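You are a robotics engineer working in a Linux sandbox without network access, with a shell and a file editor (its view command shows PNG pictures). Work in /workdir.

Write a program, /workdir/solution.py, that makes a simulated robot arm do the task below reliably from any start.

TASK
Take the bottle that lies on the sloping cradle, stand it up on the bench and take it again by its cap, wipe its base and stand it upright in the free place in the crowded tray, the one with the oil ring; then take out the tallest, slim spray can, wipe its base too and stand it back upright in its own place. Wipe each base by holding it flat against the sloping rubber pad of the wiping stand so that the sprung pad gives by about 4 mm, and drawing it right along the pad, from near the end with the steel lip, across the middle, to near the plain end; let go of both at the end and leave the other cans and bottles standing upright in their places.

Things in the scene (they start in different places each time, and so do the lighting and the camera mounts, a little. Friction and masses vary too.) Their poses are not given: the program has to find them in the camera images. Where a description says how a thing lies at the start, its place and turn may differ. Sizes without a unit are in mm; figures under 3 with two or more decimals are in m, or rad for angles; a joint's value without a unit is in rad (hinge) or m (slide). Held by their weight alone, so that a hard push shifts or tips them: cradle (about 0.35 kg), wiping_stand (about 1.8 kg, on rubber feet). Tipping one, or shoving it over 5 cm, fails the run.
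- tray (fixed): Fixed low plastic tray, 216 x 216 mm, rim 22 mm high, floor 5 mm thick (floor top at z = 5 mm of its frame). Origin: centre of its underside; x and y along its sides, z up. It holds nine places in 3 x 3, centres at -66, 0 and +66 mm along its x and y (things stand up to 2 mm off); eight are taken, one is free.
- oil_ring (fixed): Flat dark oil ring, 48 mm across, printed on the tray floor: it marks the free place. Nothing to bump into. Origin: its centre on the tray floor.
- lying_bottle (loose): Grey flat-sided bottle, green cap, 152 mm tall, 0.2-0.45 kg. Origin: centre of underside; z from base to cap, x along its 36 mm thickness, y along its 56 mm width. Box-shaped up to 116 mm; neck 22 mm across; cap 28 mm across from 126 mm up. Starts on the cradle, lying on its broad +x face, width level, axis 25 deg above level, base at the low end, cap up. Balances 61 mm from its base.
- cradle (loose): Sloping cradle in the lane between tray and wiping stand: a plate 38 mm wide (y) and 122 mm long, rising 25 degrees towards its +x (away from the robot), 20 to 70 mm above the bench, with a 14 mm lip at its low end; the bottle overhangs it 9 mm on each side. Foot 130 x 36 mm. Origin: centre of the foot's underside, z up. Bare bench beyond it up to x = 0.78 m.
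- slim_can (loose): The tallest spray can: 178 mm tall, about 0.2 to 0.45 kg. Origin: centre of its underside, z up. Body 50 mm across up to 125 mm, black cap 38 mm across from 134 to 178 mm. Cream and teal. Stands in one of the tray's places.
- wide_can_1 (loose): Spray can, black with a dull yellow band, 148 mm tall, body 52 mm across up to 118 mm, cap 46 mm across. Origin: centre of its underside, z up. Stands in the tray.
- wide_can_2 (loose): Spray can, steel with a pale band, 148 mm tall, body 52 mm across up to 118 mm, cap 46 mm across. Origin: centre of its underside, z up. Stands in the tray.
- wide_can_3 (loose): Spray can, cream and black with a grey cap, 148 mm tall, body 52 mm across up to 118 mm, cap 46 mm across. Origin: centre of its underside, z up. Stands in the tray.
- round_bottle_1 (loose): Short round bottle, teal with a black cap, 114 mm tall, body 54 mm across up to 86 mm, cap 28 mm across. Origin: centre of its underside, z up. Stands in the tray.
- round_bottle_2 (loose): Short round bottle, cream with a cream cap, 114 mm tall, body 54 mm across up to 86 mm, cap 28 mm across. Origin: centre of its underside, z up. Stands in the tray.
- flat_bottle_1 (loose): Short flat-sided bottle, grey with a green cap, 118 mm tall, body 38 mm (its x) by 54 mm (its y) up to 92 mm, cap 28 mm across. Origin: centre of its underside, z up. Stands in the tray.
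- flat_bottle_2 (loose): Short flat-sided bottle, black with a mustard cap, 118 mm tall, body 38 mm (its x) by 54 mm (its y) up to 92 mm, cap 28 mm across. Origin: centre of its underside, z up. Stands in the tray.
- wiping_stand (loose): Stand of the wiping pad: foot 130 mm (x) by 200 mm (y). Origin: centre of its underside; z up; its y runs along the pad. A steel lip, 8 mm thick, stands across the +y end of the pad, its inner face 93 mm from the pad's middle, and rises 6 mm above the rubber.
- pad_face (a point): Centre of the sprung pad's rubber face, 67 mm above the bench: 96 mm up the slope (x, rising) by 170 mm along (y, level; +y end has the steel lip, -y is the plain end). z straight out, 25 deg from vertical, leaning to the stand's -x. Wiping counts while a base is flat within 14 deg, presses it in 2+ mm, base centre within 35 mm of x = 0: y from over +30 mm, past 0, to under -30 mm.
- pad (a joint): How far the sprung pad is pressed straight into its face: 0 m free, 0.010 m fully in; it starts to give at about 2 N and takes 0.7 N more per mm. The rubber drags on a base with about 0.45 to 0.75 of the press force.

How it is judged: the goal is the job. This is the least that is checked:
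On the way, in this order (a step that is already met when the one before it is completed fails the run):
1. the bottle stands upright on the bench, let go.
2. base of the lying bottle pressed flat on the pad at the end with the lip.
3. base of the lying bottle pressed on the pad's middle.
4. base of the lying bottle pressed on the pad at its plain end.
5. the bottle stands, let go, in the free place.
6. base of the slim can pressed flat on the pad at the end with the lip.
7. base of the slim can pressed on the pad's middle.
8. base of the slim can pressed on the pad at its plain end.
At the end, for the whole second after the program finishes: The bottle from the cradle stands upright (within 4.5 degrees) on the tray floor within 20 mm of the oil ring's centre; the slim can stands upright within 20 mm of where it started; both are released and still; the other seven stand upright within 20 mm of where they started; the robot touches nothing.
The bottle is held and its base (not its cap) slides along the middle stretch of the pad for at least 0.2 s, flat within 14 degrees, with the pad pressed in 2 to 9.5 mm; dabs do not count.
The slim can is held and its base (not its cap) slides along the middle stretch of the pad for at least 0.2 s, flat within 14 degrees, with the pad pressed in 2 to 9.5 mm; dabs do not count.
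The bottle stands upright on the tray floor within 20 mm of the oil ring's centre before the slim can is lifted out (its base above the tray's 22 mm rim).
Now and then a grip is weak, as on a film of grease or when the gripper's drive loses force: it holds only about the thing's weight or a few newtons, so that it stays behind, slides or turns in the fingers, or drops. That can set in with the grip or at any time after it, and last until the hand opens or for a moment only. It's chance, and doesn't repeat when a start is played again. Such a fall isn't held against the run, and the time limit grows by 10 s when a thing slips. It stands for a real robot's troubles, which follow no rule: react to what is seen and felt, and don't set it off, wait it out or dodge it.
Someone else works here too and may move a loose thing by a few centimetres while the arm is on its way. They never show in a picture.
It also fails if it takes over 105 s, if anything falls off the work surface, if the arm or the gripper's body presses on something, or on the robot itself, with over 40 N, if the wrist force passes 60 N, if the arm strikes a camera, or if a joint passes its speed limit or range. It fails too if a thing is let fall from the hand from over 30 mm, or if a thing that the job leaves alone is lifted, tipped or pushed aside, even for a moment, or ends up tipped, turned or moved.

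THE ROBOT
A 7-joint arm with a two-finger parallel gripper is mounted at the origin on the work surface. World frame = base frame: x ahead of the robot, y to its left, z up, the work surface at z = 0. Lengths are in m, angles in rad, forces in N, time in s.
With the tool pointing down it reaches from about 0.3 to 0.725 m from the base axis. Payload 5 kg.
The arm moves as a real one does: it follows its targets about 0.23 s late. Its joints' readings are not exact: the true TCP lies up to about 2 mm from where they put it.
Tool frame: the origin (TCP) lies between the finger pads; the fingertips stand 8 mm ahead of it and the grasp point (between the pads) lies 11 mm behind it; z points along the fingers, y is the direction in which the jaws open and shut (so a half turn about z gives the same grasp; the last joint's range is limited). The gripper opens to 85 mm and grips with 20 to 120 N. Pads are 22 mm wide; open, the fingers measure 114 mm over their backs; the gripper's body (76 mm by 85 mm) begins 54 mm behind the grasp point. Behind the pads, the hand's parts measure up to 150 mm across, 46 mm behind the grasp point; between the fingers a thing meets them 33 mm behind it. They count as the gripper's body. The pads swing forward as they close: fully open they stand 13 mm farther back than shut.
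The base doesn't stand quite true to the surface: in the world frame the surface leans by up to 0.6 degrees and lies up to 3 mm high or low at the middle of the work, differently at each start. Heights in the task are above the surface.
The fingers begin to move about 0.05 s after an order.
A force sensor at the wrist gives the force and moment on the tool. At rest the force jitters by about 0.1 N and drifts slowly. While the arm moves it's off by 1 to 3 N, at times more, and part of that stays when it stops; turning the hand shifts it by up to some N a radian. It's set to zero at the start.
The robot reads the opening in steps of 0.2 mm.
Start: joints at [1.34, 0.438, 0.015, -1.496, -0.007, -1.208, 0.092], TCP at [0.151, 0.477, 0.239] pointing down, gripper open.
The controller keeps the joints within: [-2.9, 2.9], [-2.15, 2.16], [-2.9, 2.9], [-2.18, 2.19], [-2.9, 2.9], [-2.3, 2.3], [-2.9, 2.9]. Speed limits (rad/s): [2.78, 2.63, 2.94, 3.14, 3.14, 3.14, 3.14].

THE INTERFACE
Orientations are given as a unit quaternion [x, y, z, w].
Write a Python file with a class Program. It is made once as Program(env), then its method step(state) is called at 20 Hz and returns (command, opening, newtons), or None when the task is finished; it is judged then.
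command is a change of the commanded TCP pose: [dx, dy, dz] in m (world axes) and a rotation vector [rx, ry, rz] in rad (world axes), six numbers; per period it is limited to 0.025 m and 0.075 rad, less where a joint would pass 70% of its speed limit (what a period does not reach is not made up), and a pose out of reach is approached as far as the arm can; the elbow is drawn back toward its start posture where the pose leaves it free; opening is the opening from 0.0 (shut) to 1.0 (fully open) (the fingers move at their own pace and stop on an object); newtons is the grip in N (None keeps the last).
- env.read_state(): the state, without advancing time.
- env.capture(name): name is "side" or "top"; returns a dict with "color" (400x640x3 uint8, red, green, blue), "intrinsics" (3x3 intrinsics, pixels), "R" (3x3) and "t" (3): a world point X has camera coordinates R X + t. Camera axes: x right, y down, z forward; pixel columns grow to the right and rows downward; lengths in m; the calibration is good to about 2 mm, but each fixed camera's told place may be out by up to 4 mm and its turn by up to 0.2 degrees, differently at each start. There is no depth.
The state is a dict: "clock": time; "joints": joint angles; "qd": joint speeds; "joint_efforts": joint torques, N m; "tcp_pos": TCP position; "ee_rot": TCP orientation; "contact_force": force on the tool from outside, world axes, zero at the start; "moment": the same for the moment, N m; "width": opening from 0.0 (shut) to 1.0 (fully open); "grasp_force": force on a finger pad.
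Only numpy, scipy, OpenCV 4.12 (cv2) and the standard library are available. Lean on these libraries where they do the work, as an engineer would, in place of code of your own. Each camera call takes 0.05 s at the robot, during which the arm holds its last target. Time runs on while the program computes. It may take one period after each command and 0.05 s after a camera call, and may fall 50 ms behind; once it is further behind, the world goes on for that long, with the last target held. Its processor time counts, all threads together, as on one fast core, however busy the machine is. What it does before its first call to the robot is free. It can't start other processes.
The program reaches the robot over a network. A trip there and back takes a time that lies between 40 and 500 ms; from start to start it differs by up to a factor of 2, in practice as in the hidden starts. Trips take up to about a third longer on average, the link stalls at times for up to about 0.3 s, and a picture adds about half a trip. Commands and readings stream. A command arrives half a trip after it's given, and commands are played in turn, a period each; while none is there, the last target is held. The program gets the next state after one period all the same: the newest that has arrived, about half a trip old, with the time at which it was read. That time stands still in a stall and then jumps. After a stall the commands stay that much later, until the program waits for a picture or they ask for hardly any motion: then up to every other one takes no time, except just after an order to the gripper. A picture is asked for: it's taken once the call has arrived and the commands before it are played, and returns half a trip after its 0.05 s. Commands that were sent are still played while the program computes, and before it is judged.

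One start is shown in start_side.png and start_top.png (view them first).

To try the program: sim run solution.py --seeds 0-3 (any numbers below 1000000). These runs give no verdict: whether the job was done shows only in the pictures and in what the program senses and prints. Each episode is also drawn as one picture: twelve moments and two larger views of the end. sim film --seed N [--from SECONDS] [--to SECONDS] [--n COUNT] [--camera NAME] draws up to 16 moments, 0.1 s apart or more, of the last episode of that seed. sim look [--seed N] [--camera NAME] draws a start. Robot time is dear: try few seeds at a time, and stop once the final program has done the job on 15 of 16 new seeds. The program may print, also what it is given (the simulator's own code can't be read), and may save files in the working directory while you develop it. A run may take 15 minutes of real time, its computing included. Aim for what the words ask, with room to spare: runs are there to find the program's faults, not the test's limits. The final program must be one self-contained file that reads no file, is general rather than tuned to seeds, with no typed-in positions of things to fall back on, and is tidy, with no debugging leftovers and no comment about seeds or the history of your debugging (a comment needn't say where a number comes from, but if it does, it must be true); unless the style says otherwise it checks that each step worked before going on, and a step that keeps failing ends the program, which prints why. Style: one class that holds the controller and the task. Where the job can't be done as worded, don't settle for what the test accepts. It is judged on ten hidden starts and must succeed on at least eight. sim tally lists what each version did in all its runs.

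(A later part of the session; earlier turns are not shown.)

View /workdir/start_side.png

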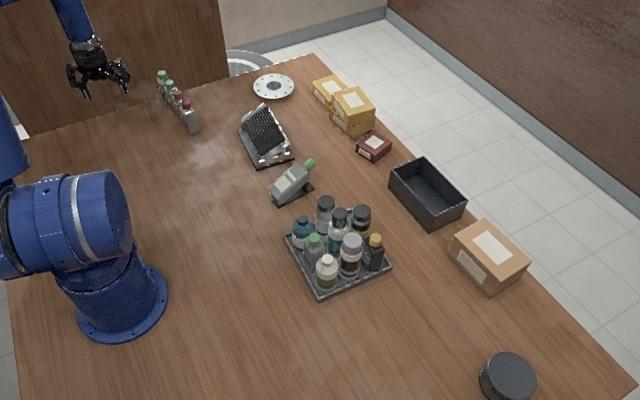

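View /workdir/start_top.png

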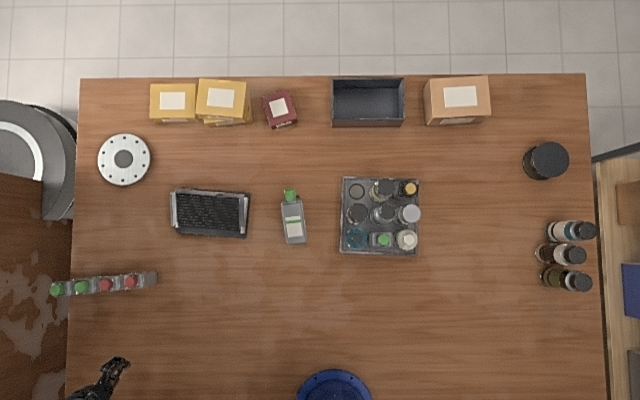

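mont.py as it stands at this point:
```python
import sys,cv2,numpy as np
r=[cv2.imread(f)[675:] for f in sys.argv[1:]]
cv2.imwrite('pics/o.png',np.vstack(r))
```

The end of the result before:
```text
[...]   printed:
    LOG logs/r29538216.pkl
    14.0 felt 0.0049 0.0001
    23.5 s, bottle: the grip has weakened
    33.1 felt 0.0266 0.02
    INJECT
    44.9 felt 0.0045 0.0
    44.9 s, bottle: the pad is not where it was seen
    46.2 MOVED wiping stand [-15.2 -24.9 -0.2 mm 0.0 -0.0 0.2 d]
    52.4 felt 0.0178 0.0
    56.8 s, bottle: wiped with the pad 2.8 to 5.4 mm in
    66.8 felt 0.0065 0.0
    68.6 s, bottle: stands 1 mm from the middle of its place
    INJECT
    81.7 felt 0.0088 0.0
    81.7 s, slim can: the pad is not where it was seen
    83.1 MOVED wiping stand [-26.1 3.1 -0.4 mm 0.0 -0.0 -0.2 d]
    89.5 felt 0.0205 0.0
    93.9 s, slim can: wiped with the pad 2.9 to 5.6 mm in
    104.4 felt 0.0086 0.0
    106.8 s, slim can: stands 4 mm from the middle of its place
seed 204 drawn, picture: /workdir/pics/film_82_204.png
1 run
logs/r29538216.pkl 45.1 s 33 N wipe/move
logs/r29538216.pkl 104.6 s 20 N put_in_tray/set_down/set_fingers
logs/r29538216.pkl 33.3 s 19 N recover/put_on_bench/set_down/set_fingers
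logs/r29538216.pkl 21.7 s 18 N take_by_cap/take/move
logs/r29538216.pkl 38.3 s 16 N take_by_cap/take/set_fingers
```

```bash
cd /workdir && md5sum solution.py; sim run solution.py --seeds 300-303 | tee -a fin.txt | grep -v "printed\|drawn"; python3 mont.py $(ls -t pics/film_*_30[0-3].png | head -4 | sort)
```

View /workdir/pics/o.png

```text
e3a5ba961af4f5e268b2189d7ae07921  solution.py
seed 300: ran (82.43 s, 4.79 s of it while the program computed)
  peaks (forces smoothed over 0.04 s; joint_speed as a share of its limit): {'wrist_N': 30.46, 'joint_speed': 0.52}; upsets: ['wiping_stand was moved 15 mm at 3.4 s']
    37.6 s, bottle: wiped with the pad 3.7 to 5.2 mm in
    49.8 s, bottle: stands 1 mm from the middle of its place
    69.5 s, slim can: wiped with the pad 3.3 to 5.2 mm in
    81.1 s, slim can: stands 1 mm from the middle of its place
seed 301: ran (79.77 s, 4.92 s of it while the program computed)
  peaks (forces smoothed over 0.04 s; joint_speed as a share of its limit): {'wrist_N': 28.87, 'joint_speed': 0.52}; upsets: ['wiping_stand was moved 23 mm at 2.9 s']
    37.8 s, bottle: wiped with the pad 3.4 to 6.8 mm in
    49.6 s, bottle: stands 1 mm from the middle of its place
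    67.9 s, slim can: wiped with the pad 3.3 to 5.3 mm in
    78.4 s, slim can: stands 5 mm from the middle of its place
seed 302: ran (86.48 s, 4.94 s of it while the program computed)
  peaks (forces smoothed over 0.04 s; joint_speed as a share of its limit): {'wrist_N': 13.85, 'joint_speed': 0.51}; upsets: ['wiping_stand was moved 35 mm at 3.2 s']
    41.0 s, bottle: wiped with the pad 3.6 to 5.1 mm in
    52.4 s, bottle: stands 1 mm from the middle of its place
    72.4 s, slim can: wiped with the pad 3.7 to 5.5 mm in
    85.1 s, slim can: stands 1 mm from the middle of its place
seed 303: ran (75.98 s, 4.64 s of it while the program computed)
  peaks (forces smoothed over 0.04 s; joint_speed as a share of its limit): {'wrist_N': 19.45, 'joint_speed': 0.52}
    35.8 s, bottle: wiped with the pad 3.6 to 4.4 mm in
    45.3 s, bottle: stands 0 mm from the middle of its place
    63.9 s, slim can: wiped with the pad 3.6 to 5.0 mm in
    74.6 s, slim can: stands 1 mm from the middle of its place
4 run
```

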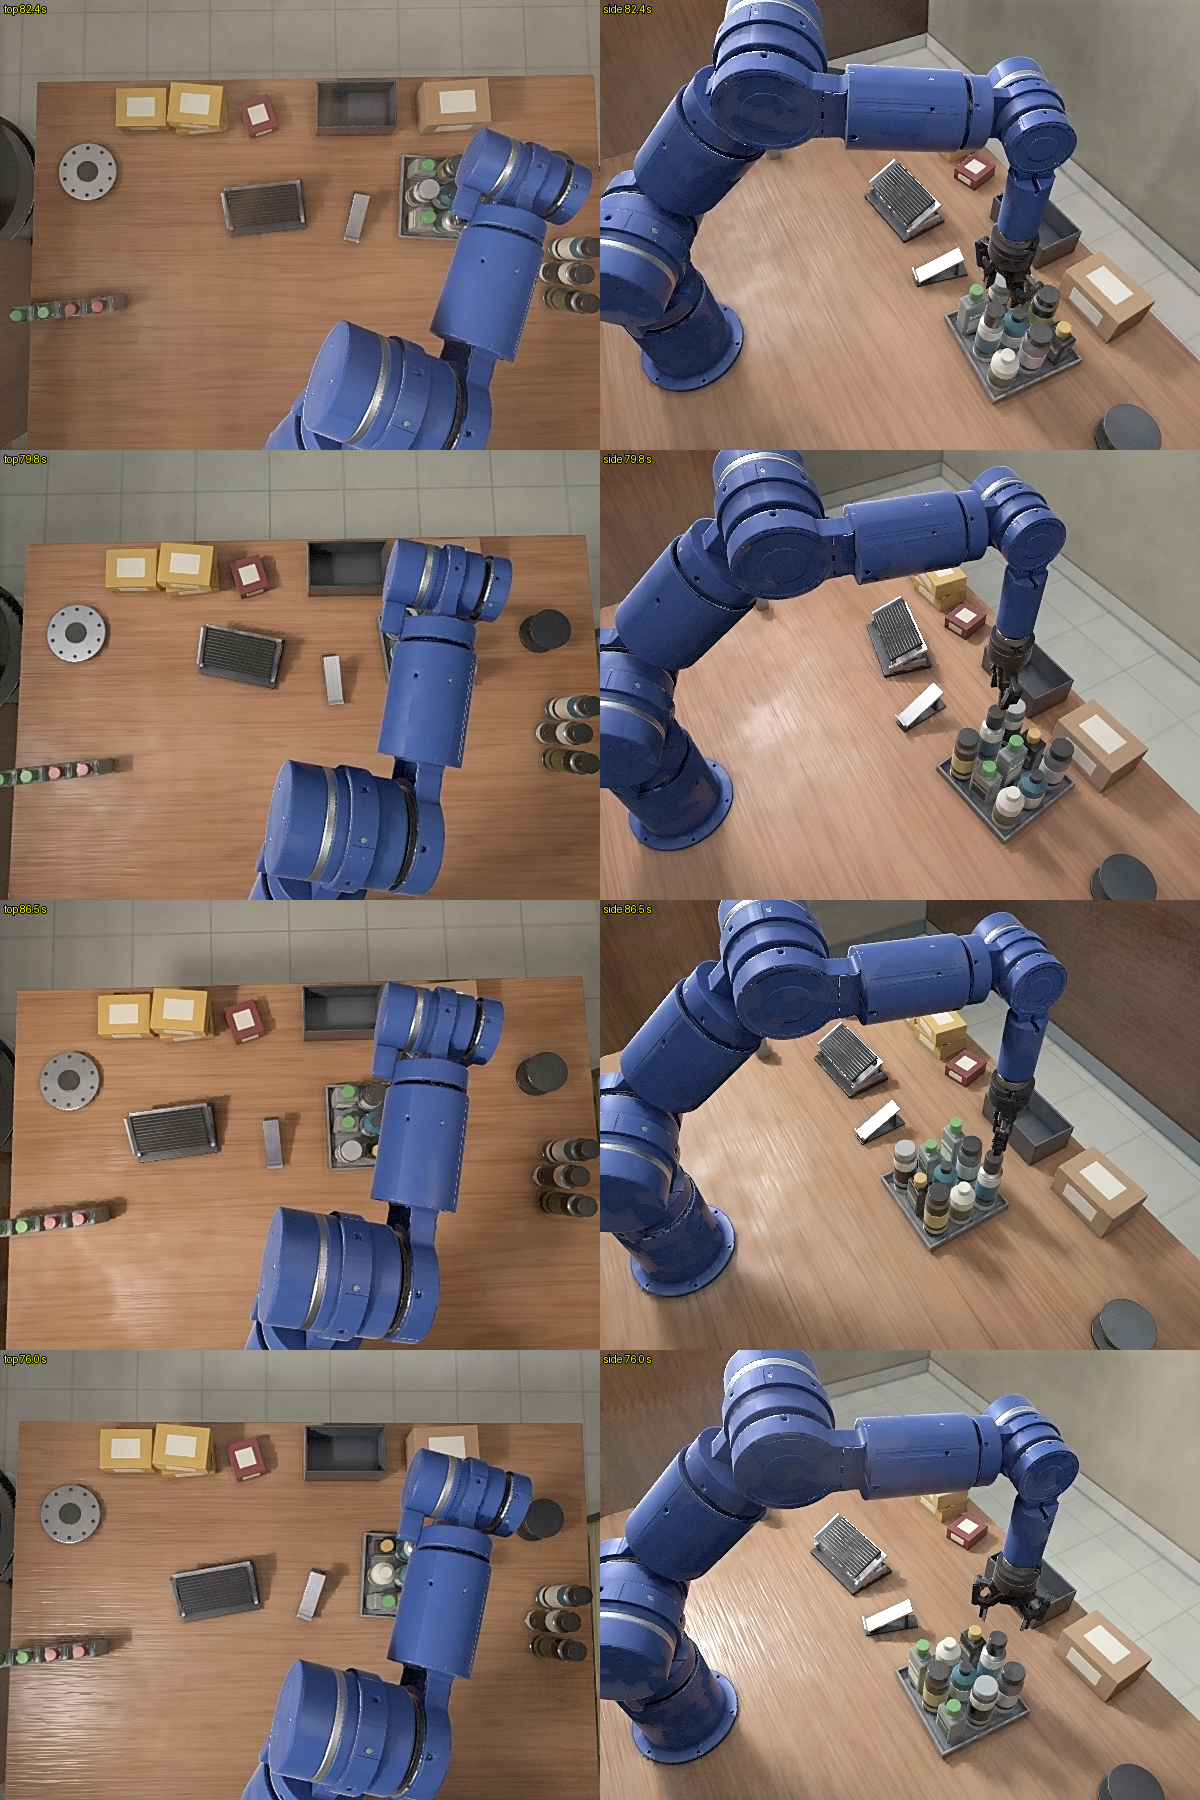

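```bash
cd /workdir && sim run solution.py --seeds 304-307 | tee -a fin.txt | grep -v "printed\|drawn"; python3 mont.py $(ls -t pics/film_*_30[4-7].png | head -4 | sort); sim tally | tail -1
```

View /workdir/pics/o.png

```text
seed 304: ran (82.7 s, 3.71 s of it while the program computed)
  peaks (forces smoothed over 0.04 s; joint_speed as a share of its limit): {'wrist_N': 28.69, 'joint_speed': 0.52}
    7.7 s, bottle: it stayed behind in a weak grip
    40.6 s, bottle: wiped with the pad 2.7 to 5.2 mm in
    51.9 s, bottle: stands 1 mm from the middle of its place
    71.0 s, slim can: wiped with the pad 2.8 to 5.4 mm in
    81.3 s, slim can: stands 2 mm from the middle of its place
seed 305: ran (80.86 s, 4.12 s of it while the program computed)
  peaks (forces smoothed over 0.04 s; joint_speed as a share of its limit): {'wrist_N': 23.73, 'joint_speed': 0.55}; upsets: ['wiping_stand was moved 32 mm at 3.0 s']
    37.5 s, bottle: wiped with the pad 3.3 to 5.6 mm in
    49.4 s, bottle: stands 2 mm from the middle of its place
    67.5 s, slim can: wiped with the pad 3.0 to 4.3 mm in
    79.5 s, slim can: stands 2 mm from the middle of its place
seed 306: ran (77.65 s, 3.74 s of it while the program computed)
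  peaks (forces smoothed over 0.04 s; joint_speed as a share of its limit): {'wrist_N': 22.01, 'joint_speed': 0.51}; upsets: ['wiping_stand was moved 31 mm at 2.3 s']
    35.7 s, bottle: wiped with the pad 3.4 to 5.4 mm in
    47.6 s, bottle: stands 2 mm from the middle of its place
    65.0 s, slim can: wiped with the pad 3.3 to 4.9 mm in
    76.2 s, slim can: stands 2 mm from the middle of its place
seed 307: ran (80.21 s, 3.34 s of it while the program computed)
  peaks (forces smoothed over 0.04 s; joint_speed as a share of its limit): {'wrist_N': 17.46, 'joint_speed': 0.52}
    36.6 s, bottle: wiped with the pad 2.7 to 4.9 mm in
    47.8 s, bottle: stands 0 mm from the middle of its place
    66.7 s, slim can: wiped with the pad 3.4 to 5.1 mm in
    78.8 s, slim can: stands 3 mm from the middle of its place
4 run
version 21, solution.py as it stands: 8 runs, on seeds 300-307; peak wrist force 30 N, highest fall 0 mm, largest shift of a thing to be left alone 4 mm
```

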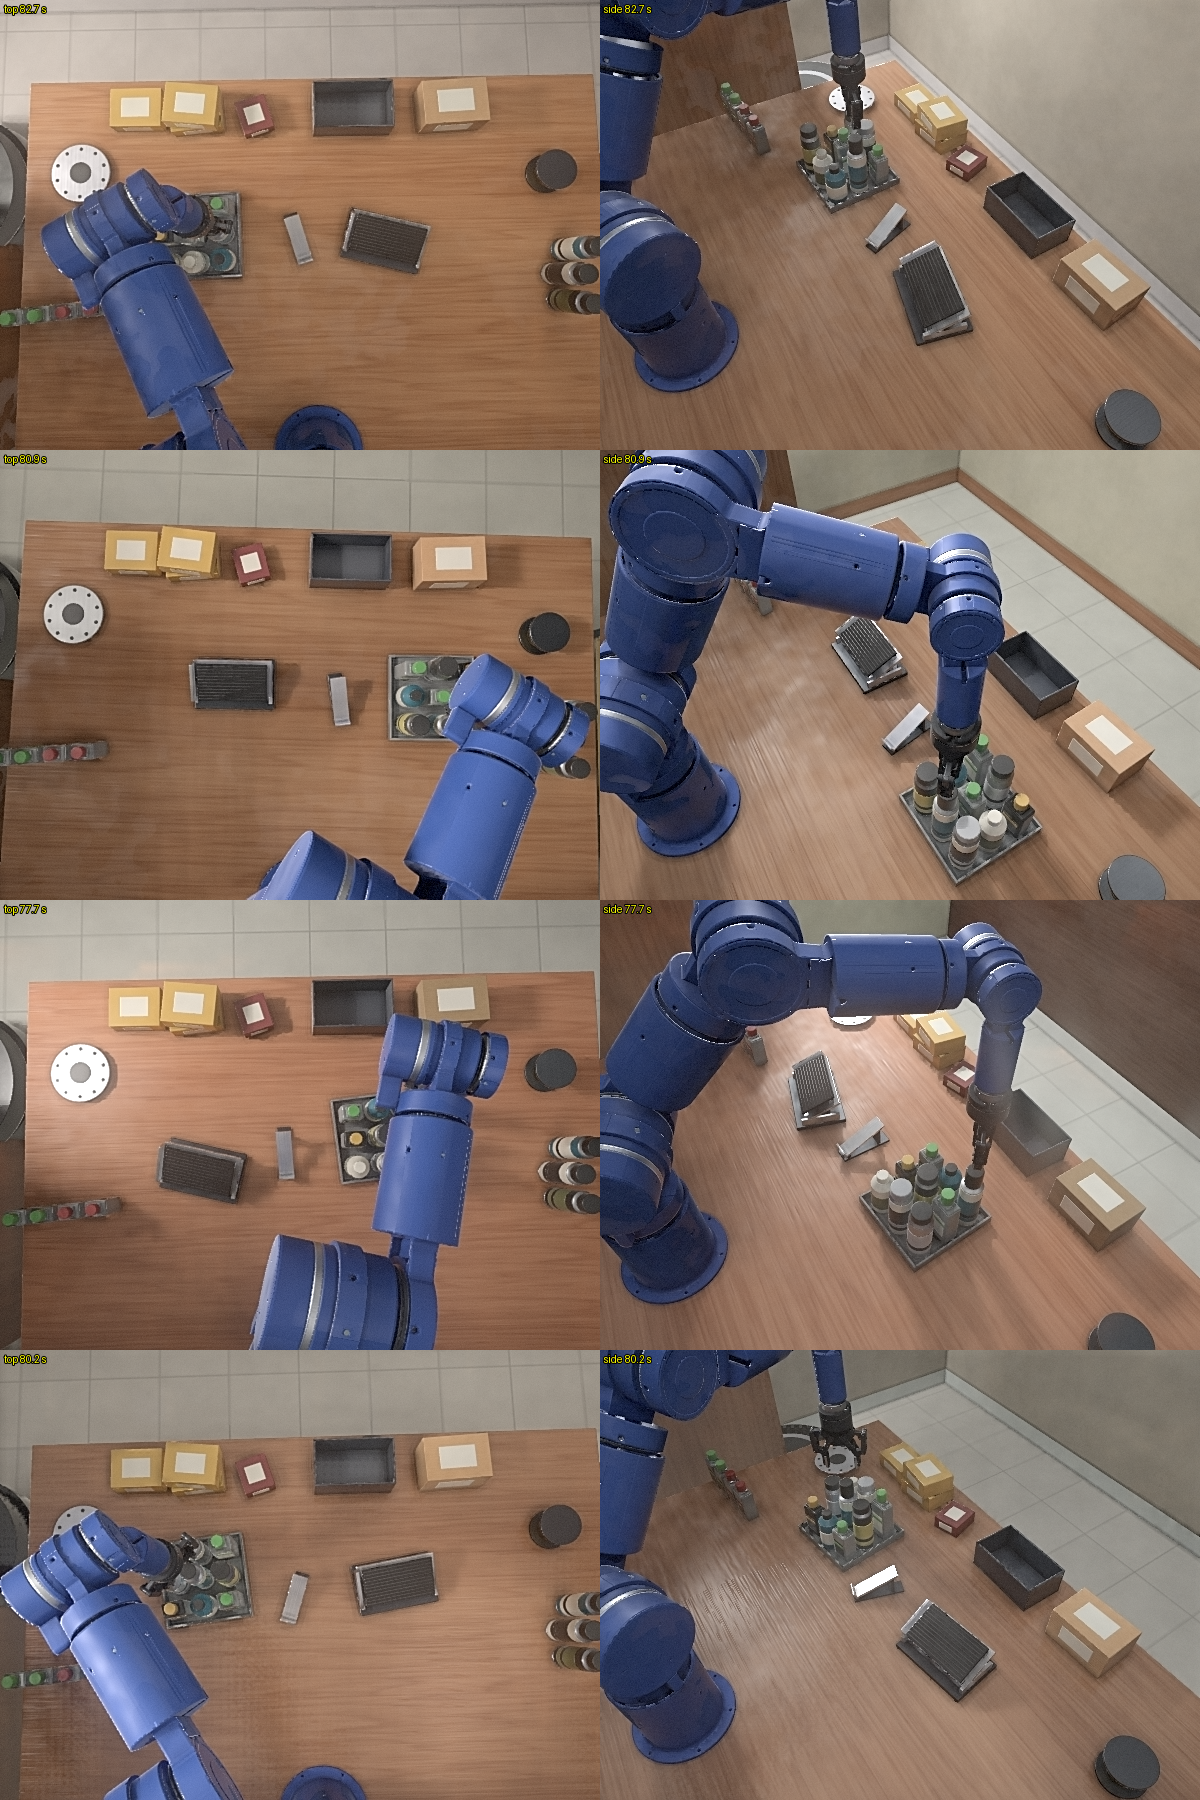

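```bash
cd /workdir && sim run solution.py --seeds 308-311 | tee -a fin.txt | grep -v "printed\|drawn"; python3 mont.py $(ls -t pics/film_*_30[89].png pics/film_*_31[01].png | head -4 | sort); sim tally | tail -1
```

View /workdir/pics/o.png

```text
seed 308: ran (84.78 s, 3.67 s of it while the program computed)
  peaks (forces smoothed over 0.04 s; joint_speed as a share of its limit): {'wrist_N': 20.77, 'joint_speed': 0.51}; upsets: ['wiping_stand was moved 21 mm at 3.1 s']
    38.3 s, bottle: wiped with the pad 3.1 to 5.2 mm in
    52.5 s, bottle: stands 1 mm from the middle of its place
    71.3 s, slim can: wiped with the pad 3.4 to 5.5 mm in
    83.4 s, slim can: stands 2 mm from the middle of its place
seed 309: ran (115.34 s, 5.89 s of it while the program computed)
  peaks (forces smoothed over 0.04 s; joint_speed as a share of its limit): {'wrist_N': 22.0, 'joint_speed': 0.58}
    32.1 s, bottle: the press was lost during the stroke
    33.3 s, bottle: the grip has weakened
    59.1 s, bottle: the press was lost during the stroke
    72.8 s, bottle: wiped with the pad 2.1 to 5.3 mm in
    84.2 s, bottle: stands 0 mm from the middle of its place
    102.7 s, slim can: wiped with the pad 2.3 to 5.5 mm in
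    113.9 s, slim can: stands 3 mm from the middle of its place
seed 310: ran (73.33 s, 3.34 s of it while the program computed)
  peaks (forces smoothed over 0.04 s; joint_speed as a share of its limit): {'wrist_N': 32.43, 'joint_speed': 0.55}
    32.2 s, bottle: wiped with the pad 3.1 to 4.7 mm in
    43.9 s, bottle: stands 2 mm from the middle of its place
    60.9 s, slim can: wiped with the pad 3.5 to 4.8 mm in
    71.9 s, slim can: stands 2 mm from the middle of its place
seed 311: ran (77.82 s, 3.92 s of it while the program computed)
  peaks (forces smoothed over 0.04 s; joint_speed as a share of its limit): {'wrist_N': 15.62, 'joint_speed': 0.51}
    35.2 s, bottle: wiped with the pad 3.2 to 5.2 mm in
    47.0 s, bottle: stands 3 mm from the middle of its place
    65.4 s, slim can: wiped with the pad 3.4 to 4.8 mm in
    76.4 s, slim can: stands 2 mm from the middle of its place
4 run
version 21, solution.py as it stands: 12 runs, on seeds 300-311; peak wrist force 32 N, highest fall 0 mm, largest shift of a thing to be left alone 5 mm
```

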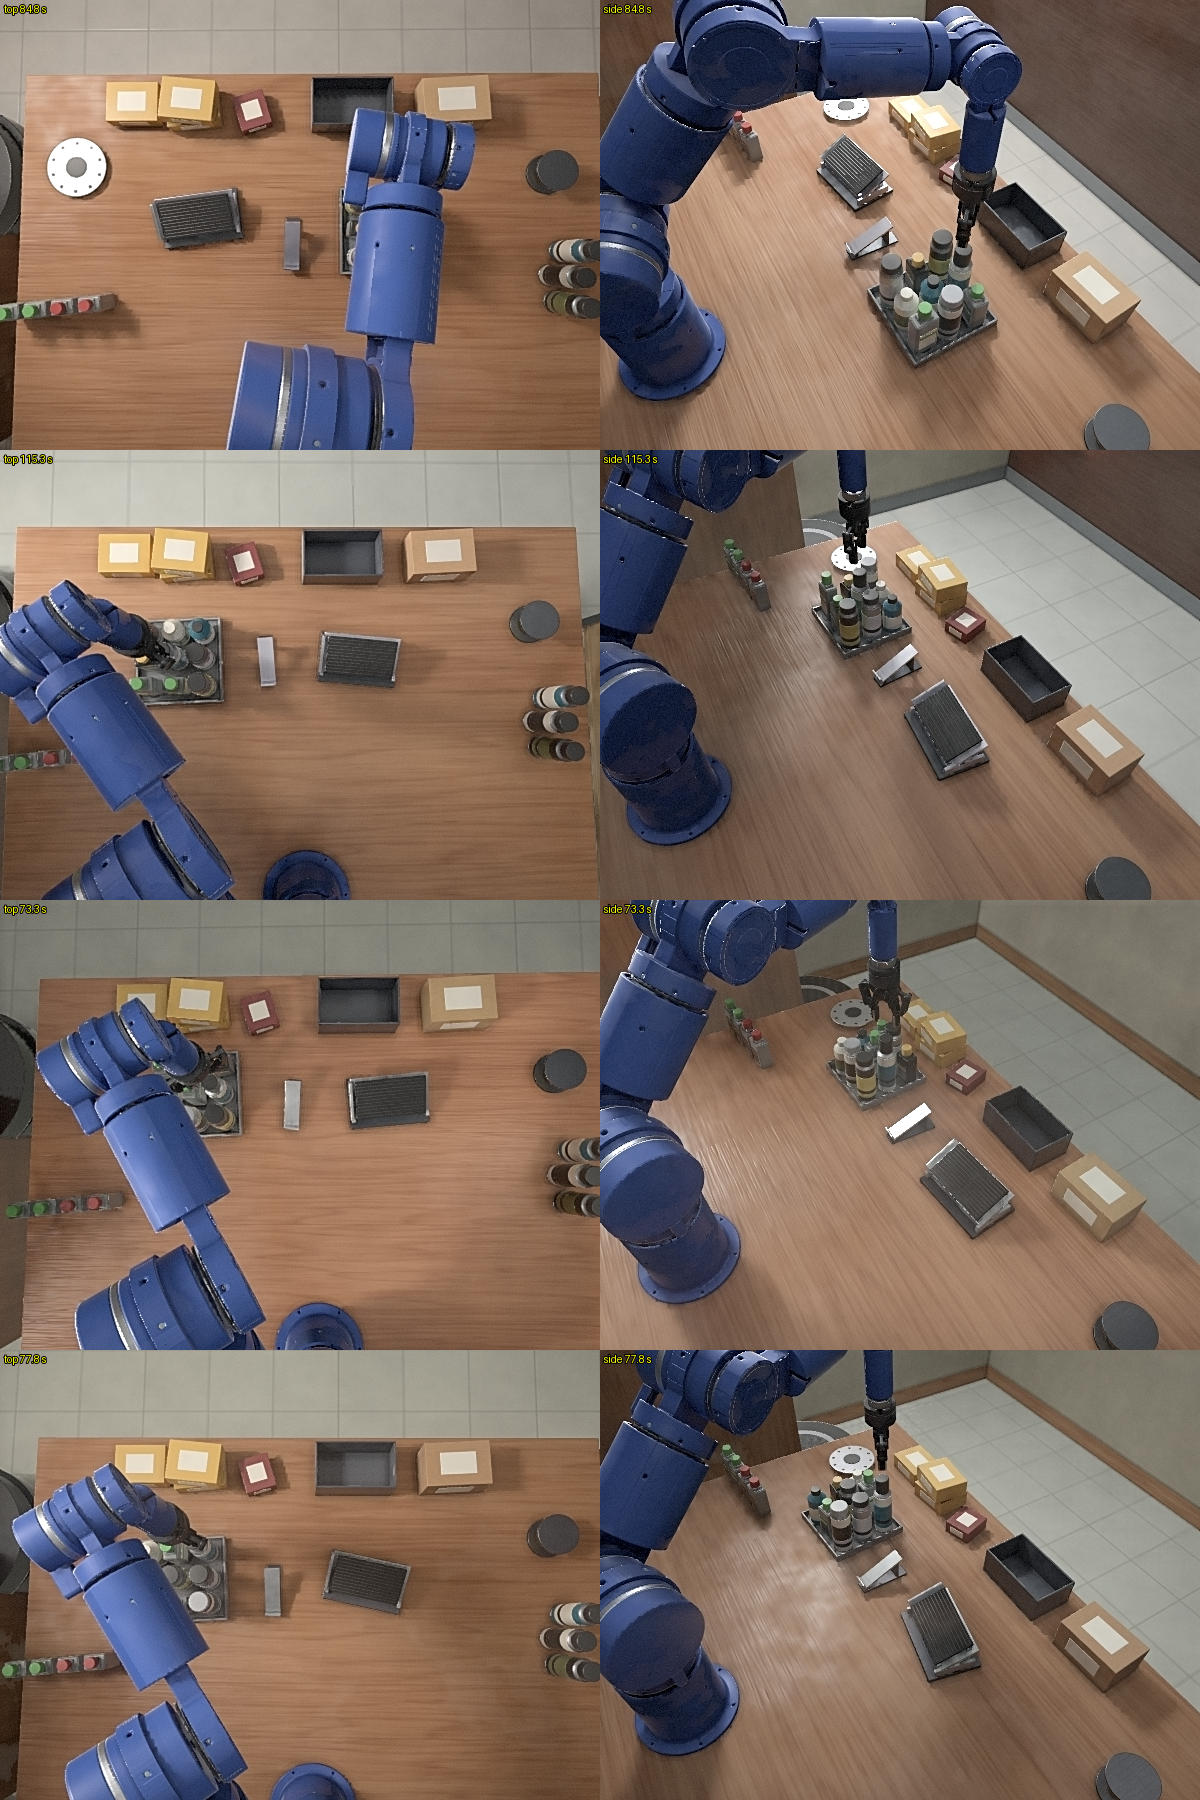

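```bash
cd /workdir && sim run solution.py --seeds 312-315 | tee -a fin.txt | grep -v "printed\|drawn"; python3 mont.py $(ls -t pics/film_*_31[2-5].png | head -4 | sort); sim tally | tail -1; md5sum solution.py
```

View /workdir/pics/o.png

```text
seed 312: ran (93.81 s, 4.25 s of it while the program computed)
  peaks (forces smoothed over 0.04 s; joint_speed as a share of its limit): {'wrist_N': 50.93, 'joint_speed': 0.51}; upsets: ['wiping_stand was moved 31 mm at 38.4 s']
    25.2 s, bottle: the grip is too weak to carry it
    38.5 s, bottle: the pad is not where it was seen
    50.5 s, bottle: wiped with the pad 3.8 to 5.0 mm in
    61.9 s, bottle: stands 1 mm from the middle of its place
    80.2 s, slim can: wiped with the pad 3.9 to 4.6 mm in
    92.4 s, slim can: stands 2 mm from the middle of its place
seed 313: ran (77.32 s, 4.08 s of it while the program computed)
  peaks (forces smoothed over 0.04 s; joint_speed as a share of its limit): {'wrist_N': 18.13, 'joint_speed': 0.53}; upsets: ['wiping_stand was moved 16 mm at 3.7 s']
    35.1 s, bottle: wiped with the pad 3.2 to 4.6 mm in
    46.2 s, bottle: stands 1 mm from the middle of its place
    64.8 s, slim can: wiped with the pad 3.5 to 5.0 mm in
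    75.9 s, slim can: stands 1 mm from the middle of its place
seed 314: ran (81.21 s, 3.84 s of it while the program computed)
  peaks (forces smoothed over 0.04 s; joint_speed as a share of its limit): {'wrist_N': 15.23, 'joint_speed': 0.53}; upsets: ['wiping_stand was moved 18 mm at 2.8 s']
    38.7 s, bottle: wiped with the pad 3.3 to 4.8 mm in
    49.0 s, bottle: stands 2 mm from the middle of its place
    67.1 s, slim can: wiped with the pad 3.3 to 5.1 mm in
    79.7 s, slim can: stands 1 mm from the middle of its place
seed 315: ran (89.34 s, 3.25 s of it while the program computed)
  peaks (forces smoothed over 0.04 s; joint_speed as a share of its limit): {'wrist_N': 16.13, 'joint_speed': 0.5}
    22.2 s, bottle: the grip has weakened
    48.0 s, bottle: wiped with the pad 3.2 to 5.2 mm in
    58.2 s, bottle: stands 1 mm from the middle of its place
    76.6 s, slim can: wiped with the pad 3.8 to 5.0 mm in
    87.9 s, slim can: stands 3 mm from the middle of its place
4 run
version 21, solution.py as it stands: 16 runs, on seeds 300-315; peak wrist force 51 N, highest fall 0 mm, largest shift of a thing to be left alone 5 mm
e3a5ba961af4f5e268b2189d7ae07921  solution.py
```

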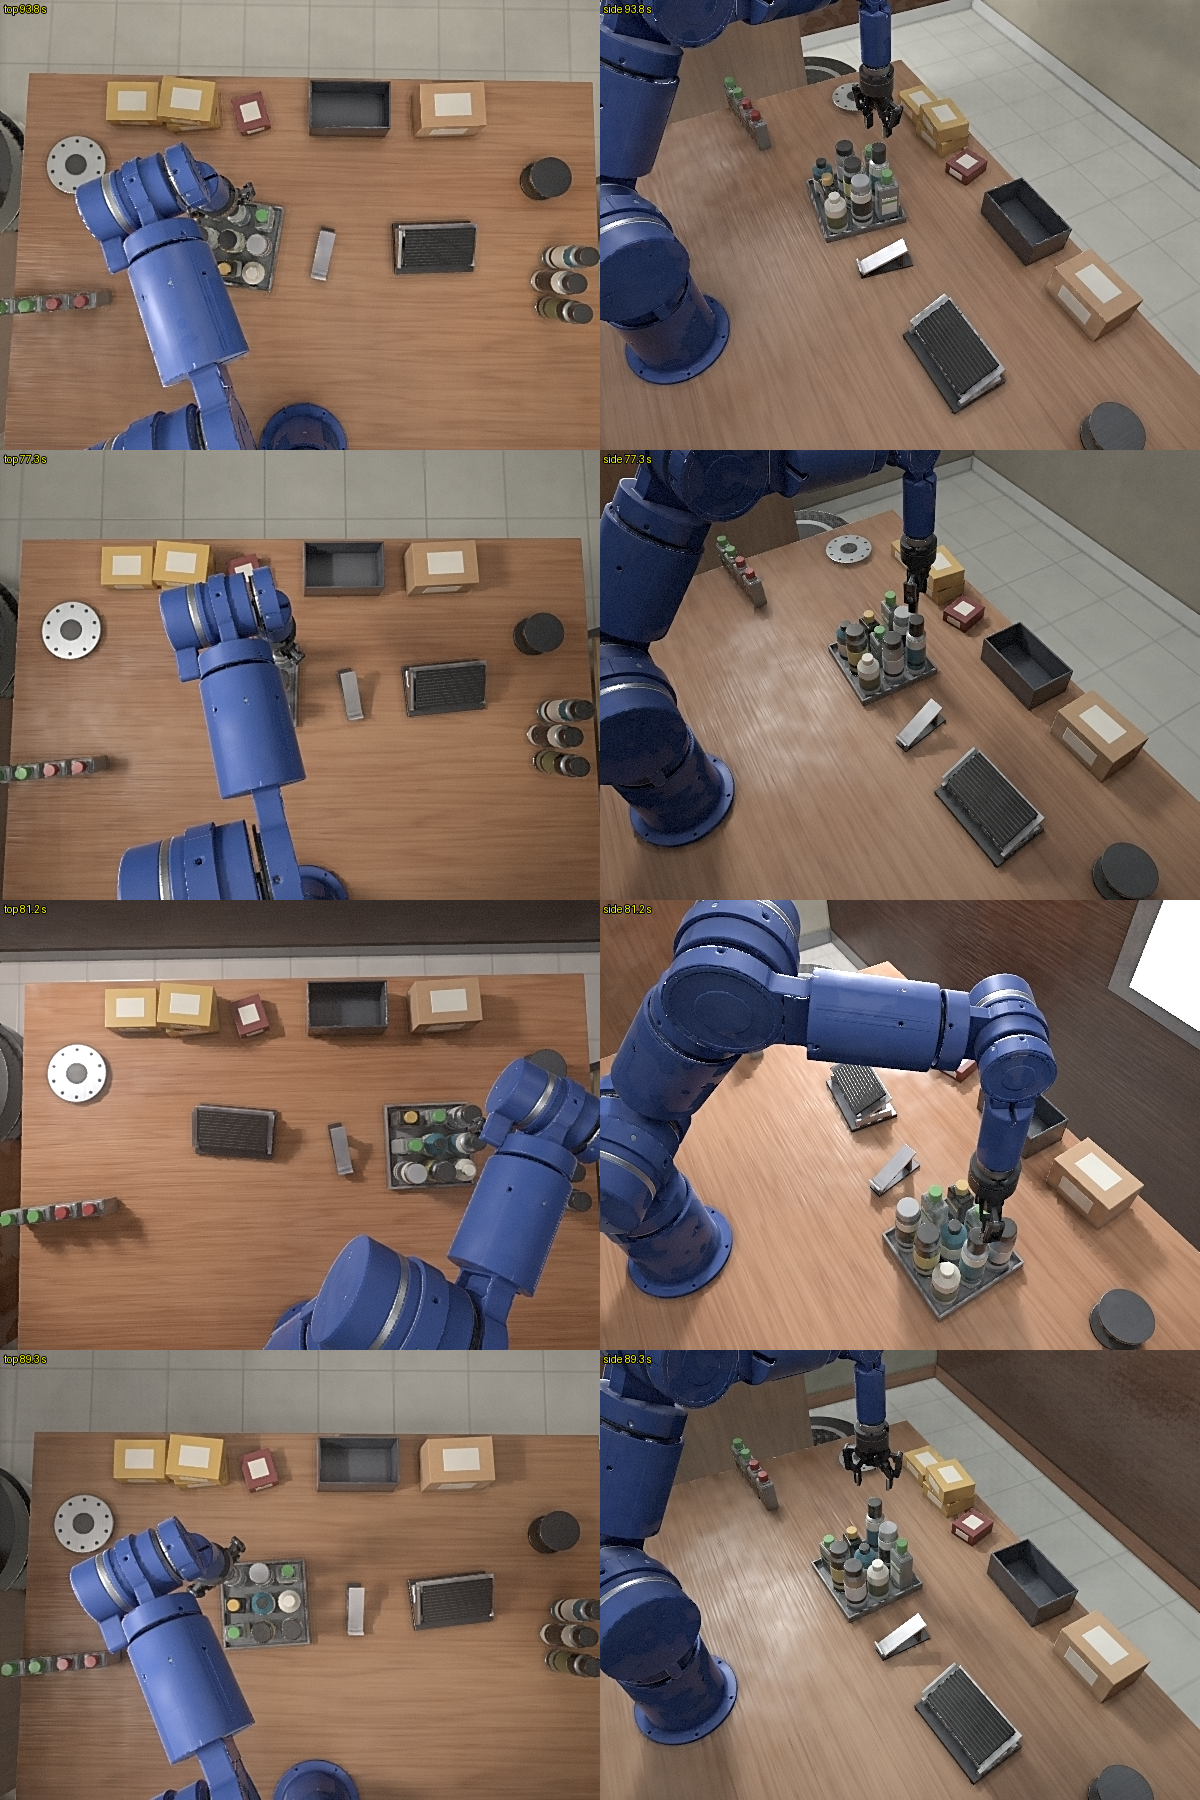

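```bash
cd /workdir && python3 -m pyflakes solution.py; grep -nE "open\(|pickle|seed|debug|self\.note|^class |^import|^from" solution.py; wc -l solution.py; sim tally | tail -2
```

```text
8:import itertools
9:from types import SimpleNamespace
11:import cv2
12:import numpy as np
13:from scipy.ndimage import convolve1d
14:from scipy.optimize import linear_sum_assignment
15:from scipy.spatial import ConvexHull
16:from scipy.spatial.transform import Rotation, Slerp
576:class Program:
1278 solution.py
version 20, dbga.py: 1 runs, on seeds 204; peak wrist force 30 N, highest fall 0 mm, largest shift of a thing to be left alone 6 mm
version 21, solution.py as it stands: 16 runs, on seeds 300-315; peak wrist force 51 N, highest fall 0 mm, largest shift of a thing to be left alone 5 mm
```

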